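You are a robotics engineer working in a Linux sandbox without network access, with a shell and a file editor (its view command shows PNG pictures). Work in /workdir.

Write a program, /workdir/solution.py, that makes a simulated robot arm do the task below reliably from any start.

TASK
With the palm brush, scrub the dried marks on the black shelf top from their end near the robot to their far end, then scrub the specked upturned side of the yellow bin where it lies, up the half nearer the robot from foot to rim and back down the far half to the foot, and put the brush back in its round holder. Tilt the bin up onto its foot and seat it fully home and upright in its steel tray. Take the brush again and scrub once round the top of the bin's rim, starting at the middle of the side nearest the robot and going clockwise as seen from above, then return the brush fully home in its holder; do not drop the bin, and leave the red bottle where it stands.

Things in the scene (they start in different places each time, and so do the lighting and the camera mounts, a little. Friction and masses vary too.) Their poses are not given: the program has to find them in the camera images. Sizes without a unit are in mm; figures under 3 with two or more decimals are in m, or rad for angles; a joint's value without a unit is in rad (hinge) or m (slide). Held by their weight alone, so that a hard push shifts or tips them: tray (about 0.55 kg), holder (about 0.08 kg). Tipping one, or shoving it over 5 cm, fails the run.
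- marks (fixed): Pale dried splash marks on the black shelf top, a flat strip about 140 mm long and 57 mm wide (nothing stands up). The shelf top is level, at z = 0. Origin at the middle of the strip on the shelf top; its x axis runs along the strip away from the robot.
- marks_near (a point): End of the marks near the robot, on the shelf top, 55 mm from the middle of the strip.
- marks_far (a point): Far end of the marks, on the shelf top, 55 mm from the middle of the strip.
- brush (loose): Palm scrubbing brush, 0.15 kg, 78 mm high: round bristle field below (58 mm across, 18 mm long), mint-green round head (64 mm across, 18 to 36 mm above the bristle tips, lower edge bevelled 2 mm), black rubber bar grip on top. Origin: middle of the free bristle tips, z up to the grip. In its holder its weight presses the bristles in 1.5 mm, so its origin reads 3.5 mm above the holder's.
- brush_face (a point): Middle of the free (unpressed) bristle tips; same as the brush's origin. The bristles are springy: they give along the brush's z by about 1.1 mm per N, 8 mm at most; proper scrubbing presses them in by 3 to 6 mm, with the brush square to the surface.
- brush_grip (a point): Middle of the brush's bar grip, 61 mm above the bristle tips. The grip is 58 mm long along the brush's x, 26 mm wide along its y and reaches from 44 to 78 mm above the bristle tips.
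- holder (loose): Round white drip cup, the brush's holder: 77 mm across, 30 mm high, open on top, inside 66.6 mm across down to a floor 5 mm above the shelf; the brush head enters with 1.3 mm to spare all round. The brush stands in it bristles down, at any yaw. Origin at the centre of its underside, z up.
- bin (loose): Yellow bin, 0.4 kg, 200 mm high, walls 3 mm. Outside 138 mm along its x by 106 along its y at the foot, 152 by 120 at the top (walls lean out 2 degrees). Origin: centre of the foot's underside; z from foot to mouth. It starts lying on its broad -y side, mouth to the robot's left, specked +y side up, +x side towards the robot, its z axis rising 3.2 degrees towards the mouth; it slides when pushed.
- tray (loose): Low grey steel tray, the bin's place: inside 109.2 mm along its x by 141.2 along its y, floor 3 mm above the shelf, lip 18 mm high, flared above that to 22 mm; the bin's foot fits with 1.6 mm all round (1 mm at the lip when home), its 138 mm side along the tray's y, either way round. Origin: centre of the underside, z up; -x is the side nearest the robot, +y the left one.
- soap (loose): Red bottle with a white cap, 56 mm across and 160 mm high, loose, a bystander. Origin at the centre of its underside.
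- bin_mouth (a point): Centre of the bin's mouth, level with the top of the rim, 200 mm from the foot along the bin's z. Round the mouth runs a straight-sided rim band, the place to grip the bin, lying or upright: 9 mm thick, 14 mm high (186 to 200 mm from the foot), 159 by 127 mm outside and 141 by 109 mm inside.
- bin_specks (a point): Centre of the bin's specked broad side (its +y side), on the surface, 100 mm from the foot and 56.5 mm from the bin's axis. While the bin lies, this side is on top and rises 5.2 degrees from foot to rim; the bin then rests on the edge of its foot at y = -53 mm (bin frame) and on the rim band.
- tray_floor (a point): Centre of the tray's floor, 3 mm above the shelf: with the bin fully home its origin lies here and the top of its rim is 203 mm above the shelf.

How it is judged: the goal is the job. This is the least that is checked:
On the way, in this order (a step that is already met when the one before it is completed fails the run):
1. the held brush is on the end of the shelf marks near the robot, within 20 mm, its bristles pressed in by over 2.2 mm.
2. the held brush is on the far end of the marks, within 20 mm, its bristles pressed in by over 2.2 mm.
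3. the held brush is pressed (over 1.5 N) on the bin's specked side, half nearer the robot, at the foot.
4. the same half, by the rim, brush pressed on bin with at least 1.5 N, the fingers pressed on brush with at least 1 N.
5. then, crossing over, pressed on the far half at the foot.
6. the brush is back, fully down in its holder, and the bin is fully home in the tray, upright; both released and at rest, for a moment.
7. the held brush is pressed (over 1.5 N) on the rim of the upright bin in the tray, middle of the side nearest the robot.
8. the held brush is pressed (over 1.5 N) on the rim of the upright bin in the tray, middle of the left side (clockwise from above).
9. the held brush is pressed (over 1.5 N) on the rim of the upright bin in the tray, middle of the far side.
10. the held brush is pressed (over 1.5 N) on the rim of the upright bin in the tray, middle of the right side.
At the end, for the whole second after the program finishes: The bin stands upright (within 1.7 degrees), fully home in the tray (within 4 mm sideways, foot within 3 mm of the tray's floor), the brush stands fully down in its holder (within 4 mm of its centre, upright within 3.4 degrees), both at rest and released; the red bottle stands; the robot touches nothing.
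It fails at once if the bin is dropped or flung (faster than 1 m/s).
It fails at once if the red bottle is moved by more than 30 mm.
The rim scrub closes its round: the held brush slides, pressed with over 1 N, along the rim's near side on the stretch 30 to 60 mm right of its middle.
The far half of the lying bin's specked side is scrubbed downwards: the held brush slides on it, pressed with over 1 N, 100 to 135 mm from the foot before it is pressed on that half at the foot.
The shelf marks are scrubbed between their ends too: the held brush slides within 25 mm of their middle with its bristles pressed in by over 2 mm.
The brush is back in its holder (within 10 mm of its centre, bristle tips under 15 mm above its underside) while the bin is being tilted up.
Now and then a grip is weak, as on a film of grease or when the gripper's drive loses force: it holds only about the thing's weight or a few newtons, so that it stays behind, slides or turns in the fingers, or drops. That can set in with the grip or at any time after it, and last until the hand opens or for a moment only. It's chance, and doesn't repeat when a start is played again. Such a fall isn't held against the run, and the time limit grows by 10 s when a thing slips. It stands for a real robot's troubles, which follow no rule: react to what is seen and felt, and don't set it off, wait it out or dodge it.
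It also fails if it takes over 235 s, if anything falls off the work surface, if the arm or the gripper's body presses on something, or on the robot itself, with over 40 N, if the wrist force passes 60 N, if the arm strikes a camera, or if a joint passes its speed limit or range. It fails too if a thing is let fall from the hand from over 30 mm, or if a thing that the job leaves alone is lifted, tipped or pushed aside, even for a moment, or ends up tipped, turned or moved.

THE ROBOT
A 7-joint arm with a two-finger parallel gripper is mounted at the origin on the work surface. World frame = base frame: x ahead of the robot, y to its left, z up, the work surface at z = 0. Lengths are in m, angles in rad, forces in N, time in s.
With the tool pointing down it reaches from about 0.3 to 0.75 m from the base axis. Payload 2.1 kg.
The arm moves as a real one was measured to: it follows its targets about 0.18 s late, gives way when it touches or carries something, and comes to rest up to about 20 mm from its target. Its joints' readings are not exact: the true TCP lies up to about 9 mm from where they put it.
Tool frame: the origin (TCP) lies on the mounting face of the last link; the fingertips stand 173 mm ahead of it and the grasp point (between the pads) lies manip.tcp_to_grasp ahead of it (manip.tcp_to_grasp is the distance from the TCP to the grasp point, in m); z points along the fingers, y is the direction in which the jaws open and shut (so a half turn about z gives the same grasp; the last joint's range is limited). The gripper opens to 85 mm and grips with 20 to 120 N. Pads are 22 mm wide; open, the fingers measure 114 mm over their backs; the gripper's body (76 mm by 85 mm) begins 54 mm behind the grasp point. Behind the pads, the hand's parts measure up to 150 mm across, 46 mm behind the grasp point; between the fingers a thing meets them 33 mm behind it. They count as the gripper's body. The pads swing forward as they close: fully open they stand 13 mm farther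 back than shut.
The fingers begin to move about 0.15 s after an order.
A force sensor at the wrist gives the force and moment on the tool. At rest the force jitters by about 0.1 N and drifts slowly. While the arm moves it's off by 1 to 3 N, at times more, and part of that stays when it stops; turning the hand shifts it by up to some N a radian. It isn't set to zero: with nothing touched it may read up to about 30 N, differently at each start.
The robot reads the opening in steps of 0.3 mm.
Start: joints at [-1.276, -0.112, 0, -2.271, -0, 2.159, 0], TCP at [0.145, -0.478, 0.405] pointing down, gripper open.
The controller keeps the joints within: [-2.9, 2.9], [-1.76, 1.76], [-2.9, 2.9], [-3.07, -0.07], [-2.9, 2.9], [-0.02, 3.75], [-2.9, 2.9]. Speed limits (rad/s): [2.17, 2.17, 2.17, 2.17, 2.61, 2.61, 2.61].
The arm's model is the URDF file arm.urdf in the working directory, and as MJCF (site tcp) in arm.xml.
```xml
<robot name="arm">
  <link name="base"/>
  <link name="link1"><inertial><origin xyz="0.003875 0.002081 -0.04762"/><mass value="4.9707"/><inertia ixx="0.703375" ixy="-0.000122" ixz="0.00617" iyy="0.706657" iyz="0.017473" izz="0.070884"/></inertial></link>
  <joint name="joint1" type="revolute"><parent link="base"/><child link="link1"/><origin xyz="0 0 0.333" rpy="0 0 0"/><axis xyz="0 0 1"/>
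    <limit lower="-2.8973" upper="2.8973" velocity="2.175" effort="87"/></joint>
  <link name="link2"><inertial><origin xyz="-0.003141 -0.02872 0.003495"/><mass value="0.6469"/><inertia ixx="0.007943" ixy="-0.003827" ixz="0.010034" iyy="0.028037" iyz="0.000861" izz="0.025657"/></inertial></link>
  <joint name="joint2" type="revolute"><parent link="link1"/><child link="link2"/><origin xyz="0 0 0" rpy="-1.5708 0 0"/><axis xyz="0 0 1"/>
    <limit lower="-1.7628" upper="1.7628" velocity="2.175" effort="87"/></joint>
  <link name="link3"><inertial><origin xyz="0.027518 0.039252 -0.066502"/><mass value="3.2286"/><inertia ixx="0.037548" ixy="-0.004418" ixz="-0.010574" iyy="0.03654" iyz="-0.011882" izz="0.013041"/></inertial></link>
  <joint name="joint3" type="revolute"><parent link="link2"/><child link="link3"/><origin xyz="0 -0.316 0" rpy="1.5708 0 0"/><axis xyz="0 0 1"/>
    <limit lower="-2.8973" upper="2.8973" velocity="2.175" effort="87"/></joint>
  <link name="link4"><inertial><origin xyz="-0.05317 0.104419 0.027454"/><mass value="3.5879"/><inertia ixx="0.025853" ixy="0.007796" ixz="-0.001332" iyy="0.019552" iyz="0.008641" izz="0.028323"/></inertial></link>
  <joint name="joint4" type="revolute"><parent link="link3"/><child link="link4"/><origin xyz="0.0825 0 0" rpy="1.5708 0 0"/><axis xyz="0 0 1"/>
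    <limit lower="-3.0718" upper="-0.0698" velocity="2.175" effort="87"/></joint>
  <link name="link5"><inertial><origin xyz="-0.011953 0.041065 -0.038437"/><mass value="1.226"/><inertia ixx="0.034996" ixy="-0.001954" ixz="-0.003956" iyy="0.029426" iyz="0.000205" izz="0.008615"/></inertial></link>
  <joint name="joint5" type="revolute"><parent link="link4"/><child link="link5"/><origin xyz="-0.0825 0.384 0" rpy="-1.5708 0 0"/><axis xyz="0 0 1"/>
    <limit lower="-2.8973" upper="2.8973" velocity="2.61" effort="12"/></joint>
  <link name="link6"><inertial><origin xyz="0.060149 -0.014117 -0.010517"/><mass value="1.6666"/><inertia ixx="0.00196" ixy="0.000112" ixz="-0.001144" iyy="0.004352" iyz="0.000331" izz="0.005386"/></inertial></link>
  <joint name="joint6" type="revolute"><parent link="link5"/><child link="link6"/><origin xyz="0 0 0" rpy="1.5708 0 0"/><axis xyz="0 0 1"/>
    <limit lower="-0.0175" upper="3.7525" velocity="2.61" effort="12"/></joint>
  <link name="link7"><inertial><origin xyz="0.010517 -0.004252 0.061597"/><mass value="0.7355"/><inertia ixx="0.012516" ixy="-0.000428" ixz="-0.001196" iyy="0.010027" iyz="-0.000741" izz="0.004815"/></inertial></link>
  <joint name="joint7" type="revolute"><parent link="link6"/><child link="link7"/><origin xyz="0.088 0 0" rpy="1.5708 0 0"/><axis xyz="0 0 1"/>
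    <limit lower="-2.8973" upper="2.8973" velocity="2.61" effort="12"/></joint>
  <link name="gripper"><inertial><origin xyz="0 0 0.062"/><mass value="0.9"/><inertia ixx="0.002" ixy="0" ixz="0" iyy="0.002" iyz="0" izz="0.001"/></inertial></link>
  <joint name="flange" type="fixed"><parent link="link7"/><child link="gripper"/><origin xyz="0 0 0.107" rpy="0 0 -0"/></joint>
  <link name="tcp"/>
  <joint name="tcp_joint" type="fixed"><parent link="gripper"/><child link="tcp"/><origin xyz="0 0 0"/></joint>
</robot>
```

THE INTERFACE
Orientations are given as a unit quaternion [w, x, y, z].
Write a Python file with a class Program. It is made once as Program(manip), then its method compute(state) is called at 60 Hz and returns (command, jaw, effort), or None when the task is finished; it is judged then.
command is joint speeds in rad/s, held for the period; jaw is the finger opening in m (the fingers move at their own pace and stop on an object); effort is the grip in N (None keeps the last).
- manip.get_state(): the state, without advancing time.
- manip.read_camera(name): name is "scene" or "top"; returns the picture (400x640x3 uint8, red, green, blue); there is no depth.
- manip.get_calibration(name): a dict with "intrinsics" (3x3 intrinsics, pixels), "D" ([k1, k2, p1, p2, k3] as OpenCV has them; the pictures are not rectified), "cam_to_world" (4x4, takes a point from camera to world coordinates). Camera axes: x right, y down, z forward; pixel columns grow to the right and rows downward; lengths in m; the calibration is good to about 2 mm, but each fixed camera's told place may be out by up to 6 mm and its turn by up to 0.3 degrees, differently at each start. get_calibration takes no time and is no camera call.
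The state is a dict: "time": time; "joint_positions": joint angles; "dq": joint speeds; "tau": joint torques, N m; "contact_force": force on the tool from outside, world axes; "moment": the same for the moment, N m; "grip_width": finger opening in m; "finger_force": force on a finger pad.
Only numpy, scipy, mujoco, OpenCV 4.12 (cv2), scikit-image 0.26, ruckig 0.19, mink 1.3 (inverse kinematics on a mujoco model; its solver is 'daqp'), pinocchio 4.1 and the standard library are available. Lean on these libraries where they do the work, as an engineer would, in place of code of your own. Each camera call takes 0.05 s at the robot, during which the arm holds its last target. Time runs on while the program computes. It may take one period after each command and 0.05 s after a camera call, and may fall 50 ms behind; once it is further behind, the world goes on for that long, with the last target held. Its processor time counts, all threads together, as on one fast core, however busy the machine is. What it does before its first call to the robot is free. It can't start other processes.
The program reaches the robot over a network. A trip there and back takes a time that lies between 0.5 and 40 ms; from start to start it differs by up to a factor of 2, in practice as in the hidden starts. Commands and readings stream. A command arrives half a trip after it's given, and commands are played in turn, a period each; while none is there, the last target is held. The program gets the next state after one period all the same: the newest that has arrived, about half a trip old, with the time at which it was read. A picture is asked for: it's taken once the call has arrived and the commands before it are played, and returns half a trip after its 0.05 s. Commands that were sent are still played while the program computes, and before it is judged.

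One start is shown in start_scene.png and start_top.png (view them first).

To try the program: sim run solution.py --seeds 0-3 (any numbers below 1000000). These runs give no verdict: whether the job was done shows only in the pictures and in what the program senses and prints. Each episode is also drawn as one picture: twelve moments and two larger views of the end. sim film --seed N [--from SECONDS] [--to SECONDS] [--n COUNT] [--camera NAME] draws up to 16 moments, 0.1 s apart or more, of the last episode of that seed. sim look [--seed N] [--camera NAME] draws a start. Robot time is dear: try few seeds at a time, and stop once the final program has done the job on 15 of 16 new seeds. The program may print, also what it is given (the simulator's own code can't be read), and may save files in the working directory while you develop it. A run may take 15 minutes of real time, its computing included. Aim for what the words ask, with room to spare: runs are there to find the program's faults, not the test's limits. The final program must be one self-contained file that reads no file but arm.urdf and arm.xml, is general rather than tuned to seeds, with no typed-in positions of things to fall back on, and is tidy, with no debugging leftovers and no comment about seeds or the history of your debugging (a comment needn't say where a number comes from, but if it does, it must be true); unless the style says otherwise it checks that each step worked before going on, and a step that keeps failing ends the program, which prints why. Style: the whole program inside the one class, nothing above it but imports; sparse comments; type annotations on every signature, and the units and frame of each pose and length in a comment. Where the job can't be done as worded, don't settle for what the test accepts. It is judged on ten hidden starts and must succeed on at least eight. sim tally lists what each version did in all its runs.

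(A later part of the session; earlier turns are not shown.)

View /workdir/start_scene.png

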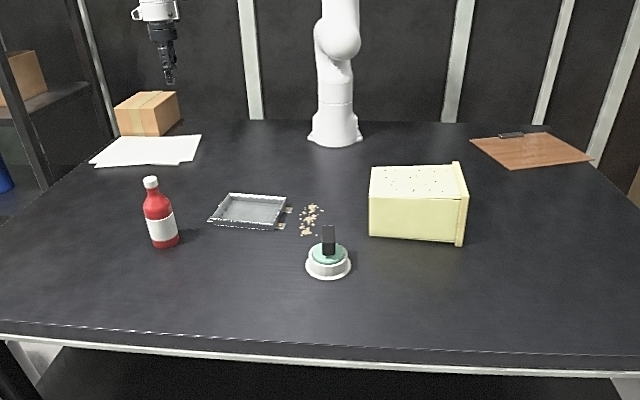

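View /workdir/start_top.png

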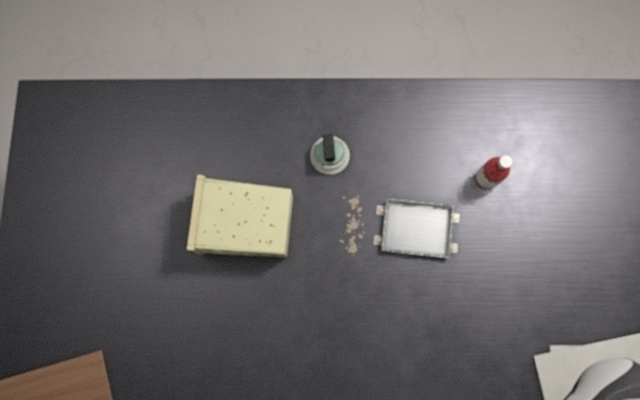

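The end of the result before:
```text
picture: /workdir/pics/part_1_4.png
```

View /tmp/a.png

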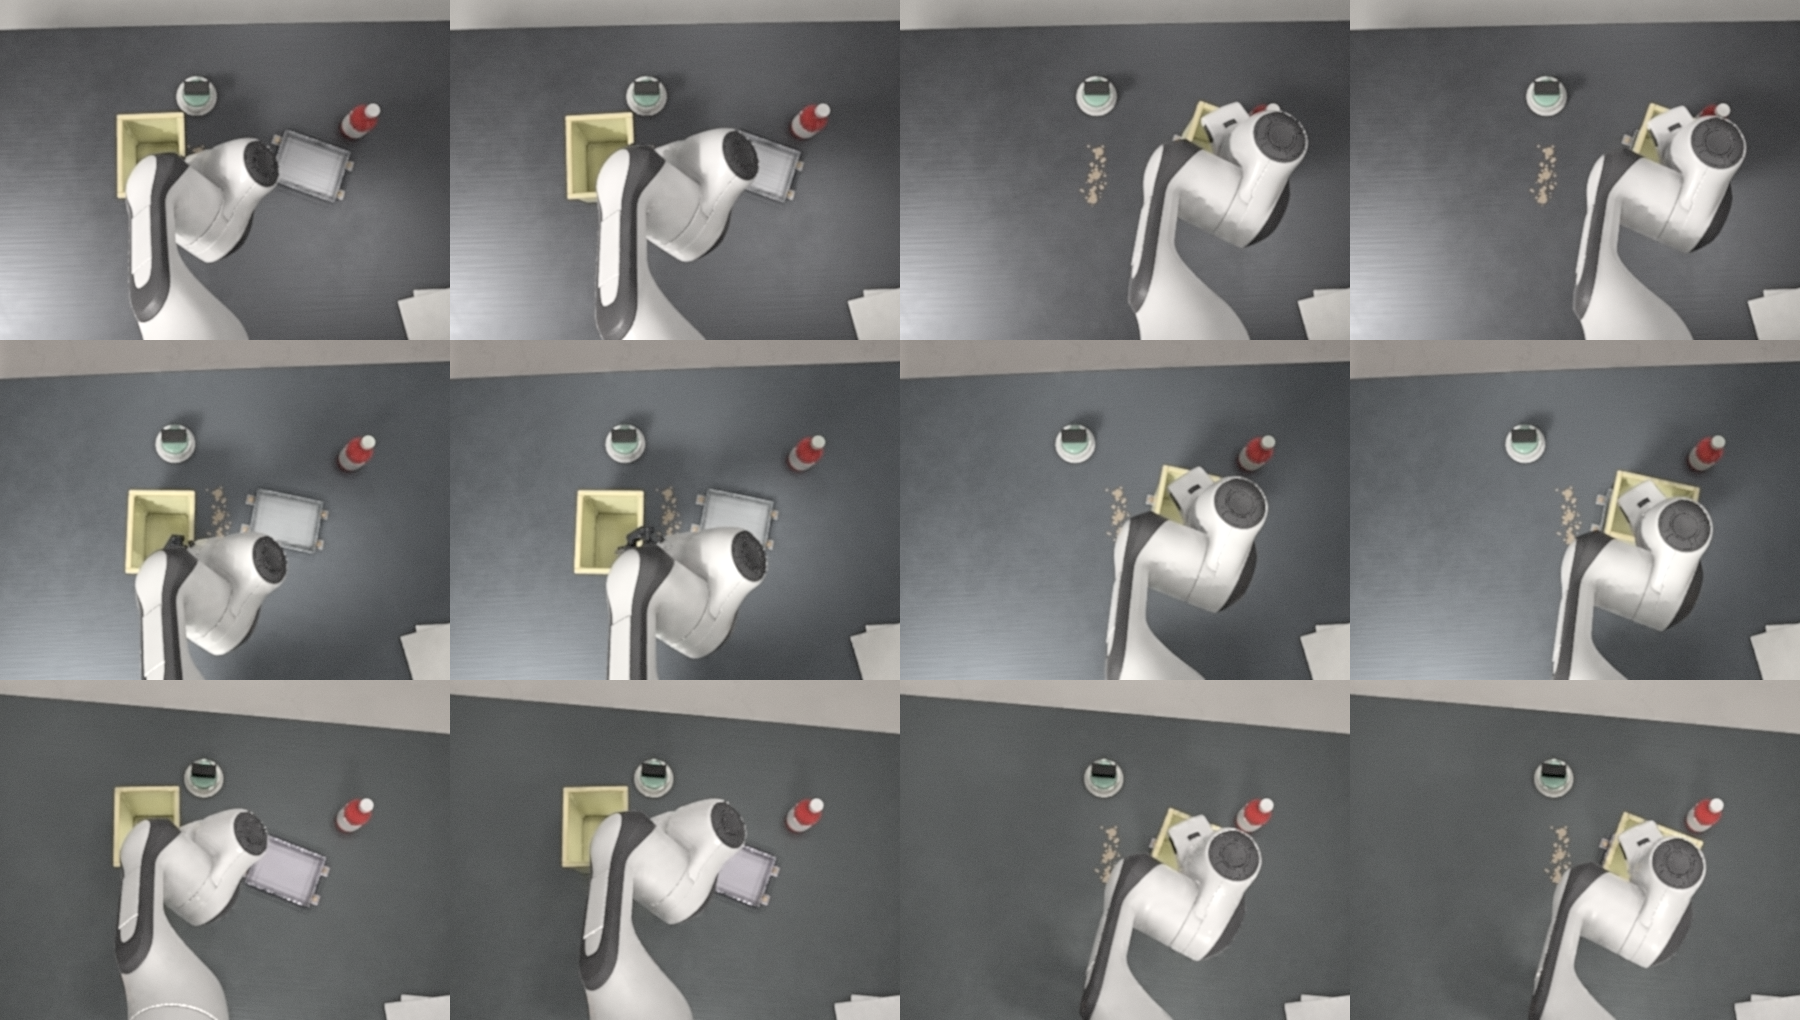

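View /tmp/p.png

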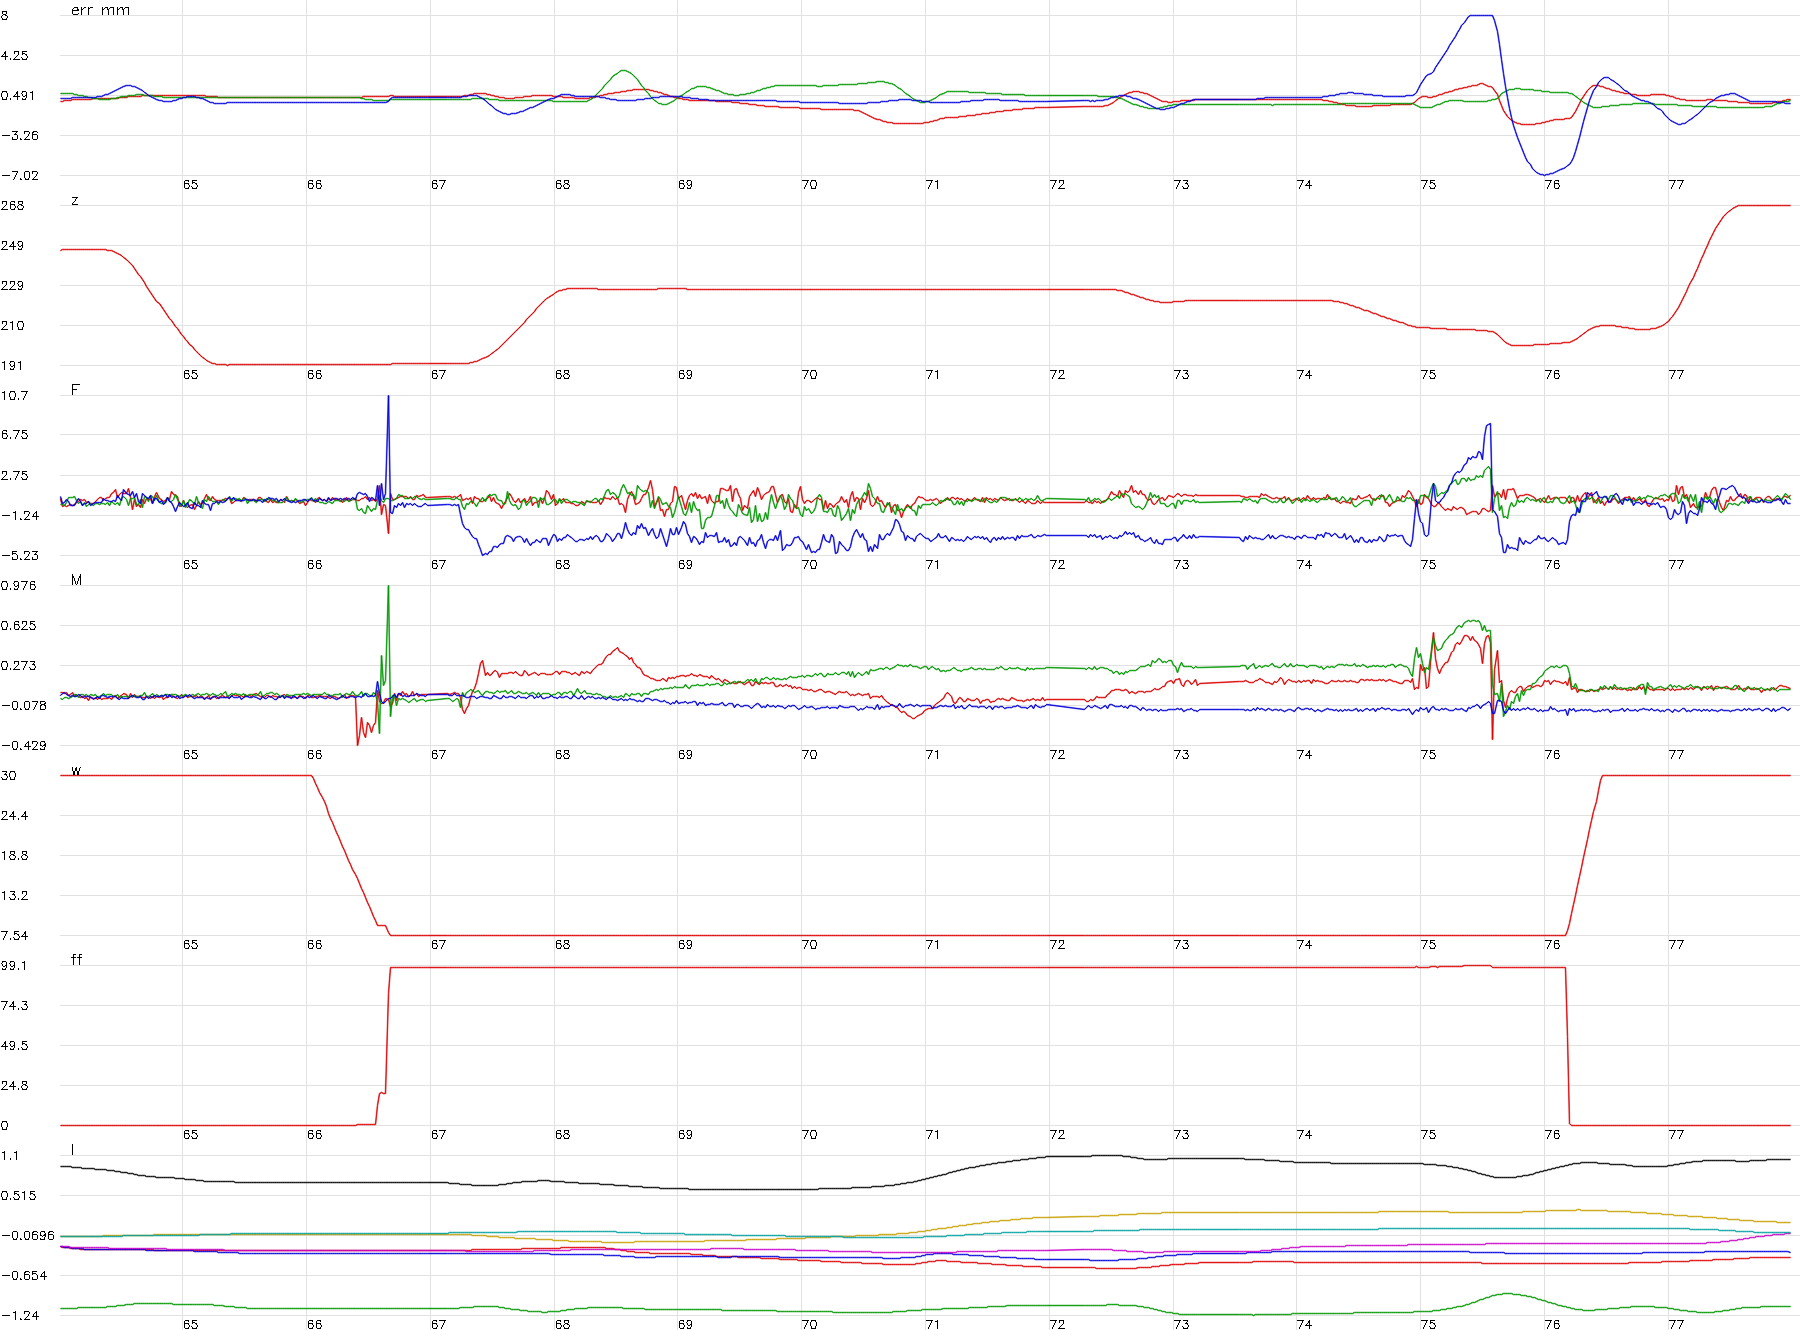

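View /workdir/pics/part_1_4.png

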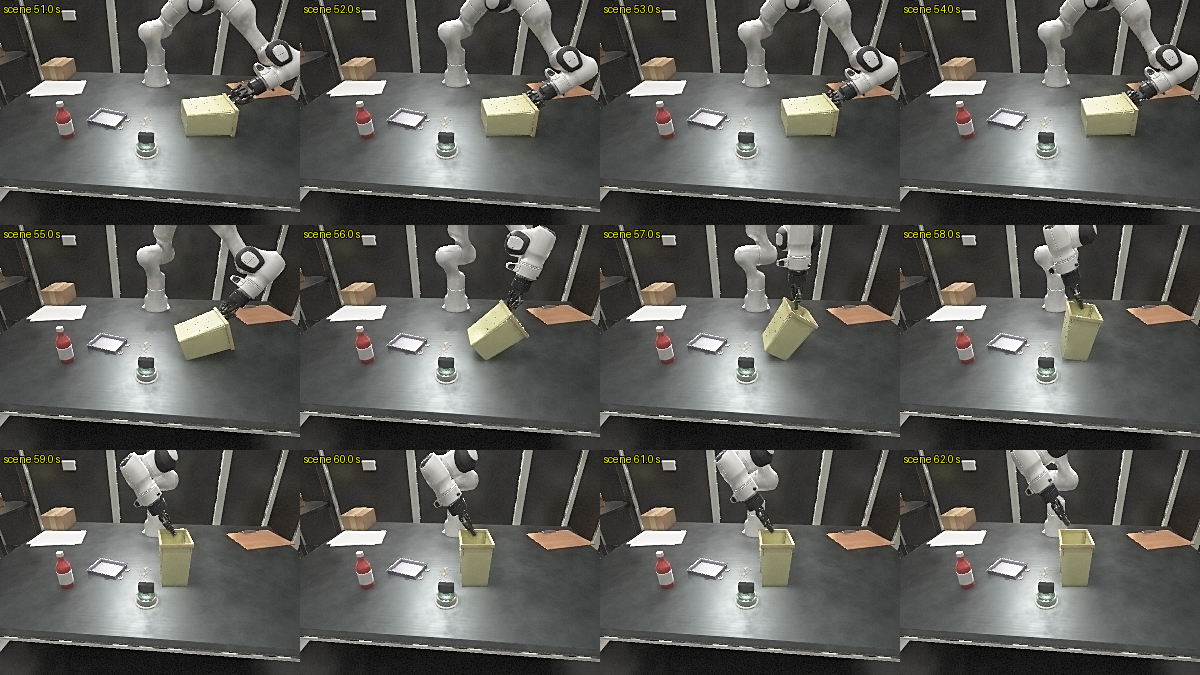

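```bash
cd /workdir/dev; python3 fits.py 3 5 45; cp /tmp/f.png /tmp/f1.png;python3 fits.py 4 5 44; python3 -c "
import cv2,numpy as np;cv2.imwrite('/tmp/f.png',np.hstack([cv2.imread('/tmp/f1.png')[:,:720],cv2.imread('/tmp/f.png')[:,:720]]))"
```

View /tmp/f.png

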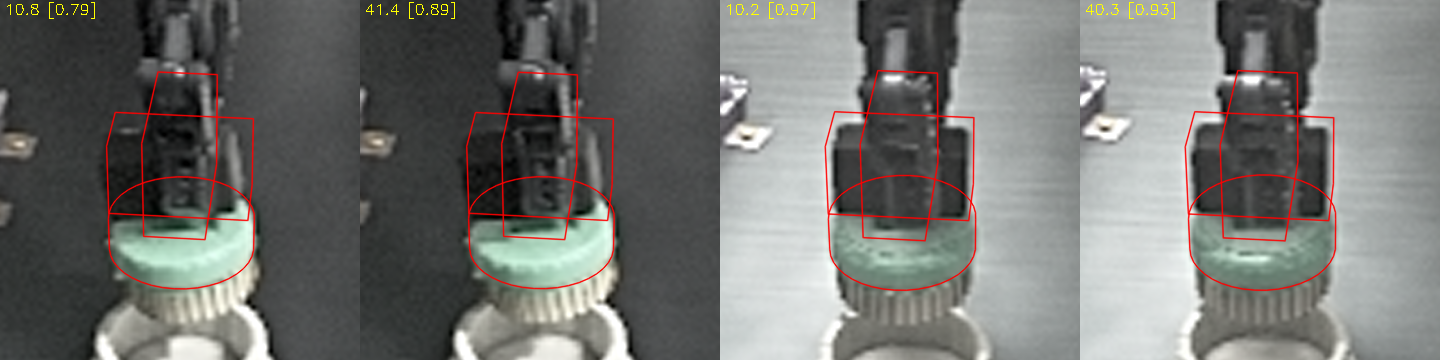

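```bash
cd /workdir; cp solution.py dev/v1.py; cat > solution.py <<'E'
from collections import deque
from itertools import product
from typing import Any, Callable, Generator, Optional, Sequence

import cv2
import mink
import mujoco
import numpy as np
from numpy.typing import ArrayLike
from ruckig import InputParameter, Ruckig, Trajectory
from scipy.ndimage import gaussian_filter1d
from scipy.optimize import least_squares
from scipy.spatial.transform import Rotation


class Program:
    """Scrubs the shelf marks and the bin, and seats the bin in its tray.

    Units are m, rad, N and s throughout. A pose is a 4x4 matrix from a thing's own frame, as the task
    defines it, to the world frame, and points are in the world frame, unless a comment says otherwise.
    "Hand" is the tool frame moved out to the grasp point. Steps are generators that yield once a period.
    """

    Steps = Generator[None, None, Any]
    Views = dict[str, dict[str, np.ndarray]]  # camera -> colour channel -> picture
    Parts = list[tuple[np.ndarray, Optional[str]]]  # convex part (corners, m, own frame) and the channel it is bright in

    class Trouble(Exception):
        """A step went wrong and may be tried again."""

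    DT = 1 / 60  # s
    TRIES = 4
    LAG = 6  # periods from a command to the reading that shows it
    # The arm's servo, fitted to its torque readings: (per joint, at the TCP), in SI units.
    STIFFNESS = np.array([40, 30, 50, 25, 35, 25, 10.0]), np.repeat([400, 15.0], 3)
    DAMPING = np.array([4, 6, 5, 5, 3, 2, 1.0]), np.repeat([37, 2.0], 3)
    FRICTION = np.array([0.75, 1.15, 0.75, 0.95, 0.6, 0.58, 0.49])  # N m

    GIVE = 0.0011  # m/N, bristles
    BRUSH_HOME = 0.0035  # m, brush origin above the holder's
    BRUSH_GRIP = 0.065  # m, grasp point above the bristle tips
    WORK_YAW = -np.pi / 2  # rad, world: the bar lies across the scene camera's view, where a slip shows
    WEIGHT = {"brush": 1.5, "bin": 3.9}  # N
    WIDTH = {"brush": 0.026, "bin": 0.009}  # m, between the pads
    EFFORT = {"brush": 60.0, "bin": 100.0}  # N
    FOOT = (0.069, 0.053)  # m, half sizes along the bin's x and y
    RIM = (0.075, 0.059)  # m, the same to the middle of the rim band
    # How far a fit may stray from its guess: x, y, z (m) and turns about them (rad), world axes.
    SLIDING = (0.02, 0.02, 1e-5, 1e-5, 1e-5, 0.1)
    FREE = (0.01, 0.01, 0.01, 0.1, 0.1, 0.1)

    def __init__(self, manip: Any) -> None:
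        self.manip = manip
        self.model = mujoco.MjModel.from_xml_path("arm.xml")
        self.data = mujoco.MjData(self.model)
        self.config = mink.Configuration(self.model)
        self.reach = mink.FrameTask("tcp", "site", 1.0, 0.3)
        self.posture = mink.PostureTask(self.model, [1e-3, 1e-3, 4e-3, 1e-3, 1e-3, 1e-3, 3e-4], gain=0.03)
        self.posture.set_target(np.array([0, 0, 0, -2, 0, 2, 0.0]))
        self.limits = [mink.ConfigurationLimit(self.model, min_distance_from_limits=0.1),
                       mink.VelocityLimit(self.model, {f"joint{i}": 0.2 for i in range(1, 8)})]

        # Shapes as the cameras see them, m, each in its thing's frame.
        box, disc = self.box, self.disc
        walls = np.vstack([box(0.134, 0.106, 0), box(0.138, 0.102, 0), box(0.151, 0.112, 0.186), box(0.144, 0.119, 0.186)])
        self.bin_parts = [(walls, "bin"), (box(0.159, 0.127, 0.186, 0.2), "bin")]
        self.holder_parts = [(disc(0.0465, 0, 0.002), "light"), (disc(0.0385, 0.002, 0.03), None)]
        self.tray_parts = [(box(0.1225, 0.1545, 0.0202), "light")]
        self.brush_parts = [(disc(0.029, 0.001, 0.018), None), (disc(0.032, 0.019, 0.035), "mint"),
                            (box(0.056, 0.024, 0.044, 0.077), "dark")]
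        self.held_parts = self.brush_parts + [(box(0.026, 0.06, 0.044, 0.09), None), (box(0.08, 0.04, 0.058, 0.1), None)]

        self.lenses = {cam: manip.get_calibration(cam) for cam in ("top", "scene")}
        self.eyes = {cam: np.array(lens["cam_to_world"]) for cam, lens in self.lenses.items()}
        self.grasp = self.pose((0, 0, manip.tcp_to_grasp))  # hand in the tool frame
        self.state = manip.get_state()
        self.q = np.array(self.state["joint_positions"])  # rad, where the joints should be
        self.sent = self.q.copy()  # rad, the servo's target
        self.speed = np.zeros(7)
        self.history = deque([self.q] * (self.LAG + 1), self.LAG + 1)
        self.forces: deque[np.ndarray] = deque(maxlen=18)
        self.idle_force = np.array(self.state["contact_force"])
        self.bias = np.array([-0.45, -1.3, -0.35, 1.15, 0, 0, 0])  # N m, learnt further while moving
        self.yielding = False
        self.load = np.zeros(3)  # N, world: force the hand is expected to exert
        self.offset = np.zeros(3)  # m, world: from where the joints put the hand to where the cameras see it
        self.jaw, self.effort = 0.085, 20.0
        self.held: Optional[str] = None
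        self.held_width = 0.0  # m
        self.firm = False
        self.in_hand = np.eye(4)  # the held thing in the hand frame
        self.bin = self.brush = self.holder = self.marks = np.eye(4)
        self.tray: Optional[np.ndarray] = None
        self.bottle = np.zeros(3)
        self.side_press = 3.5  # N
        self.job = self.run()

    def compute(self, state: dict[str, Any]) -> Optional[tuple[np.ndarray, float, float]]:
        self.state = state
        self.forces.append(np.array(state["contact_force"]))
        alarm = self.watch()
        try:
            if alarm:
                self.job.throw(self.Trouble(alarm))
            else:
                next(self.job)
        except StopIteration:
            return None
        except self.Trouble as trouble:
            print(f"Stopped: {trouble}")
            return None
        return self.track(), self.jaw, self.effort

    def watch(self) -> Optional[str]:
        if self.held and self.state["grip_width"] < self.held_width - 0.004:
            name, self.held, self.load = self.held, None, np.zeros(3)
            return f"the {name} left the fingers"
        if self.held and self.firm and self.state["finger_force"] < 0.6 * self.effort:
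            self.firm = False
            return f"the grip on the {self.held} went weak"
        if len(self.forces) > 5 and np.linalg.norm(self.force(4) - self.idle_force) > 25:
            self.forces.clear()
            self.forces.append(self.idle_force)
            self.q, self.speed = np.array(self.state["joint_positions"]), np.zeros(7)
            self.history.extend([self.q] * (self.LAG + 1))
            return "the hand ran into something"
        return None

    def note(self, *a: Any) -> None:
        pass

    # ---- The job

    def run(self) -> Steps:
        self.survey()
        for step in (self.scrub_marks, self.scrub_side, self.stow_brush, self.seat_bin, self.scrub_rim,
                     self.stow_brush, self.finish):
            yield from self.insist(step)
        print("Done: the bin is home in its tray and the brush is in its holder.")

    def insist(self, step: Callable[[], Steps]) -> Steps:
        for attempt in range(self.TRIES):
            try:
                if attempt:
                    yield from self.let_go()
                    yield from self.take_stock()
                yield from step()
                return
            except self.Trouble as trouble:
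                reason = f"{step.__name__}: {trouble}"
                print(f"{self.state['time']:.1f} s, {reason}")
        yield from self.let_go()
        raise self.Trouble(f"{self.TRIES} tries failed, the last in {reason}")

    def scrub_marks(self) -> Steps:
        yield from self.take_brush()
        # m, marks frame: the stroke edges sideways if the brush would otherwise graze the tray
        stroke = np.linspace((-0.057, 0, 0), (0.057, 0, 0), 12)
        aside = max(np.linspace(-0.01, 0.01, 11), key=lambda y: min(
            self.room(self.apply(self.marks, stroke + (0, y, 0)), ["tray"]).min(), 0.038) - 0.1 * abs(y))
        yield from self.scrub(self.marks, [(-0.057, aside), (0.057, aside)], 4.0, self.WORK_YAW)
        yield from self.lift(0.02)

    def scrub_side(self) -> Steps:
        yield from self.take_brush()
        before, press = self.bin, self.side_press
        # m, frame of the upturned side: x towards the robot, -y from the foot to the rim
        path = [(0.035, -0.025), (0.035, -0.152), (-0.035, -0.152), (-0.035, -0.025)]
        yield from self.scrub(self.upturned_side(), path, press, self.WORK_YAW)
        self.bin = self.refit(self.look(["scene"]), self.bin_parts, self.bin, self.SLIDING, (12, 7, 3, 2))[0]
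        self.note("bin after", self.bin, before)
        yield from self.lift(0.02)
        if np.linalg.norm(self.apply(self.bin - before, self.bin_parts[0][0]), axis=1).max() > 0.012:
            self.side_press = 2.9
            raise self.Trouble("the bin slid under the brush")

    def scrub_rim(self) -> Steps:
        yield from self.seat_bin()
        yield from self.take_brush()
        # Rim frame, m: origin at the mouth's centre, x away from the robot, y to its left.
        rim = self.pose(self.apply(self.bin, (0, 0, 0.2)), (0, 0, self.yaw(self.bin) % np.pi - np.pi / 2))
        y, x = self.RIM
        # Held at 45 degrees to the rim, the brush cannot topple out from between the pads.
        yaw = self.yaw(rim) - np.pi / 4
        # It rises beside the bin and comes in from outside, never passing over the mouth.
        beside, outside = (-x - 0.04, y + 0.1, 0.05 - rim[2, 3]), (-x - 0.015, 0, 0.018)
        yield from self.carry(self.placing(rim, beside, yaw))
        yield from self.carry(self.placing(rim, outside, yaw))
        yield from self.scrub(rim, [(-x, 0), (-x, y), (x, y), (x, -y), (-x, -y), (-x, 0.005)], 3.6, yaw)
        yield from self.lift(0.008)
        yield from self.glide(self.placing(rim, outside, yaw), 0.1)
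        yield from self.carry(self.placing(rim, beside, yaw))

    def finish(self) -> Steps:
        yield from self.take_stock()
        if not (self.brush_is_home() and self.bin_is_home()):
            yield from self.stow_brush()
            yield from self.seat_bin()
            raise self.Trouble("something had to be put back in its place")

    # ---- The brush

    def take_brush(self) -> Steps:
        if self.held == "brush":
            return
        if self.support(self.brush) is None:
            yield from self.right_brush()
        from_holder = self.brush_is_home()
        grips = [self.brush @ self.down((0, 0, self.BRUSH_GRIP), turn) for turn in (0, np.pi)]
        grip = max(grips, key=lambda T: np.cos(self.yaw(T) - self.WORK_YAW - 0.4))
        self.note("take", self.brush)
        yield from self.pick("brush", grip, 0.07)
        hand = self.hand()
        self.in_hand = self.down((0, 0, (np.linalg.inv(hand) @ self.brush)[2, 3]), 0)
        # Each sighting (m, world x and y) is the arm's offset plus the brush's place along the pads.
        rows, misses = [0.15 * np.eye(3)], [np.zeros(3)]
        if from_holder:
            self.holder = self.refit(self.look(["scene"]), self.holder_parts, self.holder, self.SLIDING)[0]
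            rows.append(np.c_[np.eye(2), hand[:2, 0]])
            misses.append((self.holder - hand @ self.in_hand)[:2, 3])
        yield from self.lift(0.06 if from_holder else 0.03)
        yield from self.carry(self.placing(self.holder, (0, 0, 0.0635), self.WORK_YAW))
        yield from self.settle()
        rows.append(2 * np.c_[np.eye(2), self.hand()[:2, 0]])
        misses.append(2 * self.sight_brush(self.look(["scene"]), 0.022))
        rows, misses = np.vstack(rows), np.concatenate(misses)
        x = np.linalg.lstsq(rows, misses, rcond=None)[0]
        self.note("calib", misses, x, rows @ x - misses)
        if abs(rows @ x - misses)[3:].max() > 0.004:
            raise self.Trouble("the brush slid in the fingers as it was lifted")
        self.offset[:2] += x[:2]
        self.in_hand[0, 3] = x[2]

    def sight_brush(self, views: Views, allowed: float) -> np.ndarray:
        """How far (m, world x and y) the held brush is from where it should be; Trouble if it has slipped."""
        hand = self.hand()
        expected = hand @ self.in_hand
        head = self.pose((0, 0, 0.03))

        def place(x: np.ndarray) -> np.ndarray:
            return self.pose((x[0], x[1], 0)) @ expected @ head @ self.pose(turn=(0, x[2], 0)) @ np.linalg.inv(head)

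        x, (share,) = self.fit(views, [(self.held_parts, place)], (0.01, 0.01, 0.2), (8, 5, 3, 2))
        self.note("held", x, share)
        if share < 0.5 or np.linalg.norm(x[:2]) > allowed or abs(x[2]) > 0.1:
            raise self.Trouble("the brush has slipped in the fingers")
        return x[:2]

    def scrub(self, surface: np.ndarray, corners: Sequence[tuple[float, float]], press: float, yaw: float) -> Steps:
        """Slides the brush through corners (m, in the surface's frame, whose z is its normal), pressed with press N."""
        normal, depth = surface[:3, 2], press * self.GIVE
        yield from self.carry(self.placing(surface, (*corners[0], 0.016), yaw))
        yield from self.settle()
        zero = self.force(18)

        def felt(count: int = 6) -> float:
            return (self.force(count) - zero) @ normal

        yield from self.glide(self.placing(surface, (*corners[0], -0.012), yaw), 0.014, lambda: felt() > 1.5)
        yield from self.wait(0.25)
        found = (np.linalg.inv(surface) @ self.hand() @ self.in_hand)[2, 3] + felt() * self.GIVE
        self.note("touch", np.array([found]), felt())
        if felt() < 0.8 or abs(found) > 0.005:
            raise self.Trouble("the brush did not meet the surface where it should")
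        self.load = self.load - press * normal
        yield from self.glide(self.placing(surface, (*corners[0], found - depth), yaw), 0.02)
        points = [np.array(corners[0])] * 20
        for a, b in zip(np.array(corners[:-1]), np.array(corners[1:])):
            points += [a + u * (b - a) for u in self.ramp(np.linalg.norm(b - a) / 0.04, 0.4)]
        trim = 0.0  # m, along the normal
        log = []
        for point in points + points[-1:] * 20:
            trim += (felt() - press) * self.GIVE * 0.8 * self.DT
            if abs(trim) > 0.004 or not 1.6 < felt(18) < 7:
                raise self.Trouble("the brush lost its even pressure")
            yield from self.step(self.placing(surface, (*point, found - depth + trim), yaw))
            log.append((felt(18), trim * 1e3, ((np.linalg.inv(surface) @ self.hand() @ self.in_hand)[2, 3] - found) * 1e3))
        self.note("scrubbed", np.percentile(log, [0, 50, 100], axis=0).T.ravel() / 1e3)
        self.sight_brush(self.look(["scene"]), 0.012)

    def stow_brush(self) -> Steps:
        if self.held is None and self.brush_is_home():
            return
        yield from self.take_brush()
        yield from self.carry(self.placing(self.holder, (0, 0, 0.0635), self.WORK_YAW))
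        yield from self.settle()
        views = self.look(["scene"])
        self.holder = self.refit(views, self.holder_parts, self.holder, self.SLIDING)[0]
        self.offset[:2] += 0.5 * self.sight_brush(views, 0.004)
        yield from self.glide(self.placing(self.holder, (0, 0, 0.037), self.WORK_YAW), 0.08)
        yield from self.settle()
        yield from self.lower(0.037, 0.025, self.WEIGHT["brush"] + 1.5)
        self.brush = self.hand() @ self.in_hand
        self.note("seated", self.brush)
        if self.brush[2, 3] > self.BRUSH_HOME + 0.0035:
            yield from self.lift(0.04)
            raise self.Trouble("the brush caught on the holder")
        yield from self.release(0.07)
        self.brush = self.pose(self.holder[:3, 3] + (0, 0, self.BRUSH_HOME), (0, 0, self.WORK_YAW))

    def right_brush(self) -> Steps:
        """Picks up a brush that lies or leans, and stands it on the shelf."""
        if self.room(self.brush[:3, 3], ["bin"]) < 0.001 and self.bin[2, 2] > 0.9:
            raise self.Trouble("the brush has fallen into the bin, where the hand does not fit")
        options = []
        for turn, lean in product(range(4), np.radians(np.arange(-75, 76, 15))):
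            grip = self.brush @ self.down((0, 0, 0.066), turn * np.pi / 2) @ self.pose(turn=(0, lean, 0))
            tips = self.apply(grip, self.box(0.022, (0.075, 0.1)[turn % 2], 0.016))  # m, hand frame
            grip[2, 3] += max(0.006 - tips[:, 2].min(), 0)
            tilt = np.arccos(-grip[2, 2])
            crowded = self.room(self.apply(grip, self.box(0.07, 0.13, -0.05, -0.15)), ["bin", "bottle"]).min() < 0.01
            if tilt < 1 and not crowded and self.reachable([grip, grip @ self.pose((0, 0, -0.06))]):
                options.append((tilt**2 + lean**2 + 4 * abs(grip[2, 1]) + 0.2 * (turn % 2), turn, grip))
        if not options:
            raise self.Trouble("the fallen brush cannot be reached")
        _, turn, grip = min(options, key=lambda option: option[0])
        self.note("right", self.brush, turn, grip)
        yield from self.pick("brush", grip, (0.06, 0.085)[turn % 2], (0.026, 0.058)[turn % 2])
        self.in_hand = np.linalg.inv(self.hand()) @ self.brush
        yield from self.lift(0.07)
        spot = self.free_spot(self.brush[:3, 3], 0.07)
        yield from self.carry(self.pose((*(spot - self.aim()[:3, 3])[:2], 0)) @ self.aim())
        goals = [self.pose(spot + (0, 0, 0.04), (0, 0, yaw)) @ np.linalg.inv(self.in_hand) for yaw in np.arange(12) * np.pi / 6]
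        for goal in sorted(goals, key=lambda T: -np.trace(T[:3, :3].T @ self.aim()[:3, :3])):
            poses = [self.between(self.aim(), goal, u) for u in (0, 0.3, 0.6, 1)] + [self.pose((0, 0, -0.04)) @ goal]
            if self.reachable(poses, self.q):
                yield from self.glide(goal)
                break
        yield from self.let_go()
        yield from self.take_stock()
        if self.support(self.brush) is None:
            raise self.Trouble("the brush did not stay upright")

    # ---- The bin

    def seat_bin(self) -> Steps:
        if self.bin_is_home():
            return
        yield from self.stow_brush()
        if self.bin[2, 2] < 0.7:
            yield from self.stand_bin()
        goal = max((self.tray @ self.pose(turn=(0, 0, turn)) for turn in (np.pi / 2, -np.pi / 2)),
                   key=lambda T: np.cos(self.yaw(T) - self.yaw(self.bin)))
        # The broad side that will face the robot is gripped, which leaves the rest in the cameras' view.
        side = 1 if goal[:2, 1] @ goal[:2, 3] < 0 else 3
        grips = sorted((self.rim_grip(side, 0, flip) for flip in (0, np.pi)),
                       key=lambda grip: -np.cos(self.yaw(self.bin @ grip)) - np.cos(self.yaw(goal @ grip)))
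        yield from self.pick("bin", self.bin @ grips[0], 0.05)
        self.in_hand = np.linalg.inv(self.hand()) @ self.bin
        self.sight_bin((0.01, 0.01, 0.002, 0.02, 0.02, 0.05))
        yield from self.lift(0.036)
        start = self.aim() @ self.in_hand
        hover = self.pose((0, 0, 0.036)) @ goal
        # The way bends towards the robot, clear of the holder, and the turn ends short of the bottle.
        distance = np.linalg.norm((hover - start)[:3, 3])
        bend = -0.5 * distance * goal[:3, 3] / np.linalg.norm(goal[:3, 3])
        for u in self.ramp(max(distance / 0.12, 0.8), 0.7):
            T = self.between(start, hover, 1 - (1 - u) ** 1.5)
            T[:3, 3] = (start + u * (hover - start))[:3, 3] + bend * u * (1 - u)
            yield from self.step(T @ np.linalg.inv(self.in_hand))
        for _ in range(3):
            for _ in range(2):
                yield from self.settle()
                self.sight_bin((0.005, 0.005, 0.002, 0.05, 0.05, 0.02))
                yield from self.glide(self.pose((0, 0, 0.031)) @ goal @ np.linalg.inv(self.in_hand), 0.05)
            yield from self.settle()
            yield from self.lower(0.05, 0.015, self.WEIGHT["bin"] + 6)
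            self.bin = self.hand() @ self.in_hand
            self.note("down", self.bin, goal)
            if self.bin[2, 3] < 0.008:
                break
            yield from self.lift(0.015)
        yield from self.release(0.04)
        yield from self.take_stock()
        if not self.bin_is_home():
            raise self.Trouble("the bin is not home in its tray")

    def sight_bin(self, spread: ArrayLike) -> None:
        hand = self.hand()
        x, shares = self.fit(self.look(), [(self.bin_parts, lambda x: self.nudge(hand, x) @ self.in_hand)], spread, (10, 5, 3, 2))
        self.note("held bin", x, shares)
        if shares[1] < 0.5 or np.linalg.norm(x[3:]) > 0.2:
            raise self.Trouble("the bin has slipped in the fingers")
        self.in_hand = np.linalg.inv(hand) @ self.nudge(hand, x) @ self.in_hand

    def stand_bin(self) -> Steps:
        """Grips an upright side of the rim and tilts the bin up about the foot edge it lies on."""
        under = min(range(4), key=lambda side: (self.bin @ self.pose(turn=(0, 0, side * np.pi / 2)))[2, 0])
        edge = self.pose(turn=(0, 0, under * np.pi / 2)) @ self.pose((self.FOOT[under % 2], 0, 0))  # bin frame
        lying, angle = self.bin, np.arccos(self.bin[2, 2])

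        def tilted(u: float) -> np.ndarray:
            return lying @ edge @ self.pose(turn=(0, -u * angle, 0)) @ np.linalg.inv(edge)

        options = [self.rim_grip((under + way) % 4, -way * lean, flip)
                   for lean in np.radians((32, 40, 22)) for way in (1, -1) for flip in (0, np.pi)]
        options.sort(key=lambda grip: round(np.linalg.norm((lying @ grip)[:2, 3]), 2))
        back = self.pose((0, 0, -0.07))
        grip = next((g for g in options if self.reachable(
            [self.overhead(lying @ g @ back), lying @ g @ back, *(tilted(u) @ g for u in np.linspace(0, 1, 7)),
             tilted(1) @ g @ back])), None)
        if grip is None:
            raise self.Trouble("the lying bin's rim cannot be reached")
        yield from self.pick("bin", lying @ grip, 0.05)
        grip = np.linalg.inv(lying) @ self.hand()
        self.yielding, reached = True, 0.0
        try:
            for reached in self.ramp(4.0, 1.0):
                self.load = np.array([0, 0, 0.5 * self.WEIGHT["bin"] * (1 - reached)])
                yield from self.step(tilted(reached) @ grip)
            yield from self.wait(0.3)
        except self.Trouble:
            # While still between the fingers, it is eased onto its side or its foot, whichever is nearer.
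            if self.held:
                end = float(reached > 0.5)
                for u in self.ramp(3.0 * abs(end - reached), 0.5):
                    yield from self.step(tilted(reached + u * (end - reached)) @ grip)
                yield from self.release(0.05)
            raise
        yield from self.release(0.05)
        upright = self.pose(tilted(1)[:3, 3] * (1, 1, 0), (0, 0, self.yaw(tilted(1))))
        self.bin, shares = self.refit(self.look(), self.bin_parts, upright, self.SLIDING, (14, 7, 3, 2))
        self.note("stood", self.bin, upright, shares)
        if shares[1] < 0.55:
            raise self.Trouble("the bin did not come up onto its foot")

    def rim_grip(self, side: int, lean: float, flip: float) -> np.ndarray:
        """Hand pose in the bin's frame, on the middle of a side of the rim (0 to 3: +x, +y, -x, -y)."""
        return (self.pose(turn=(0, 0, side * np.pi / 2)) @ self.pose((self.RIM[side % 2], 0, 0.191), (lean, 0, 0))
                @ self.down((0, 0, 0), np.pi / 2 + flip))

    # ---- Gripping and letting go

    def pick(self, name: str, grip: np.ndarray, opening: float, width: Optional[float] = None) -> Steps:
        width = width or self.WIDTH[name]
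        yield from self.travel(grip @ self.pose((0, 0, -0.07)), opening)
        zero = self.force(18)
        if (yield from self.glide(grip, 0.08, lambda: np.linalg.norm(self.force() - zero) > 7)):
            raise self.Trouble(f"the fingers struck something on the way to the {name}")
        yield from self.settle()
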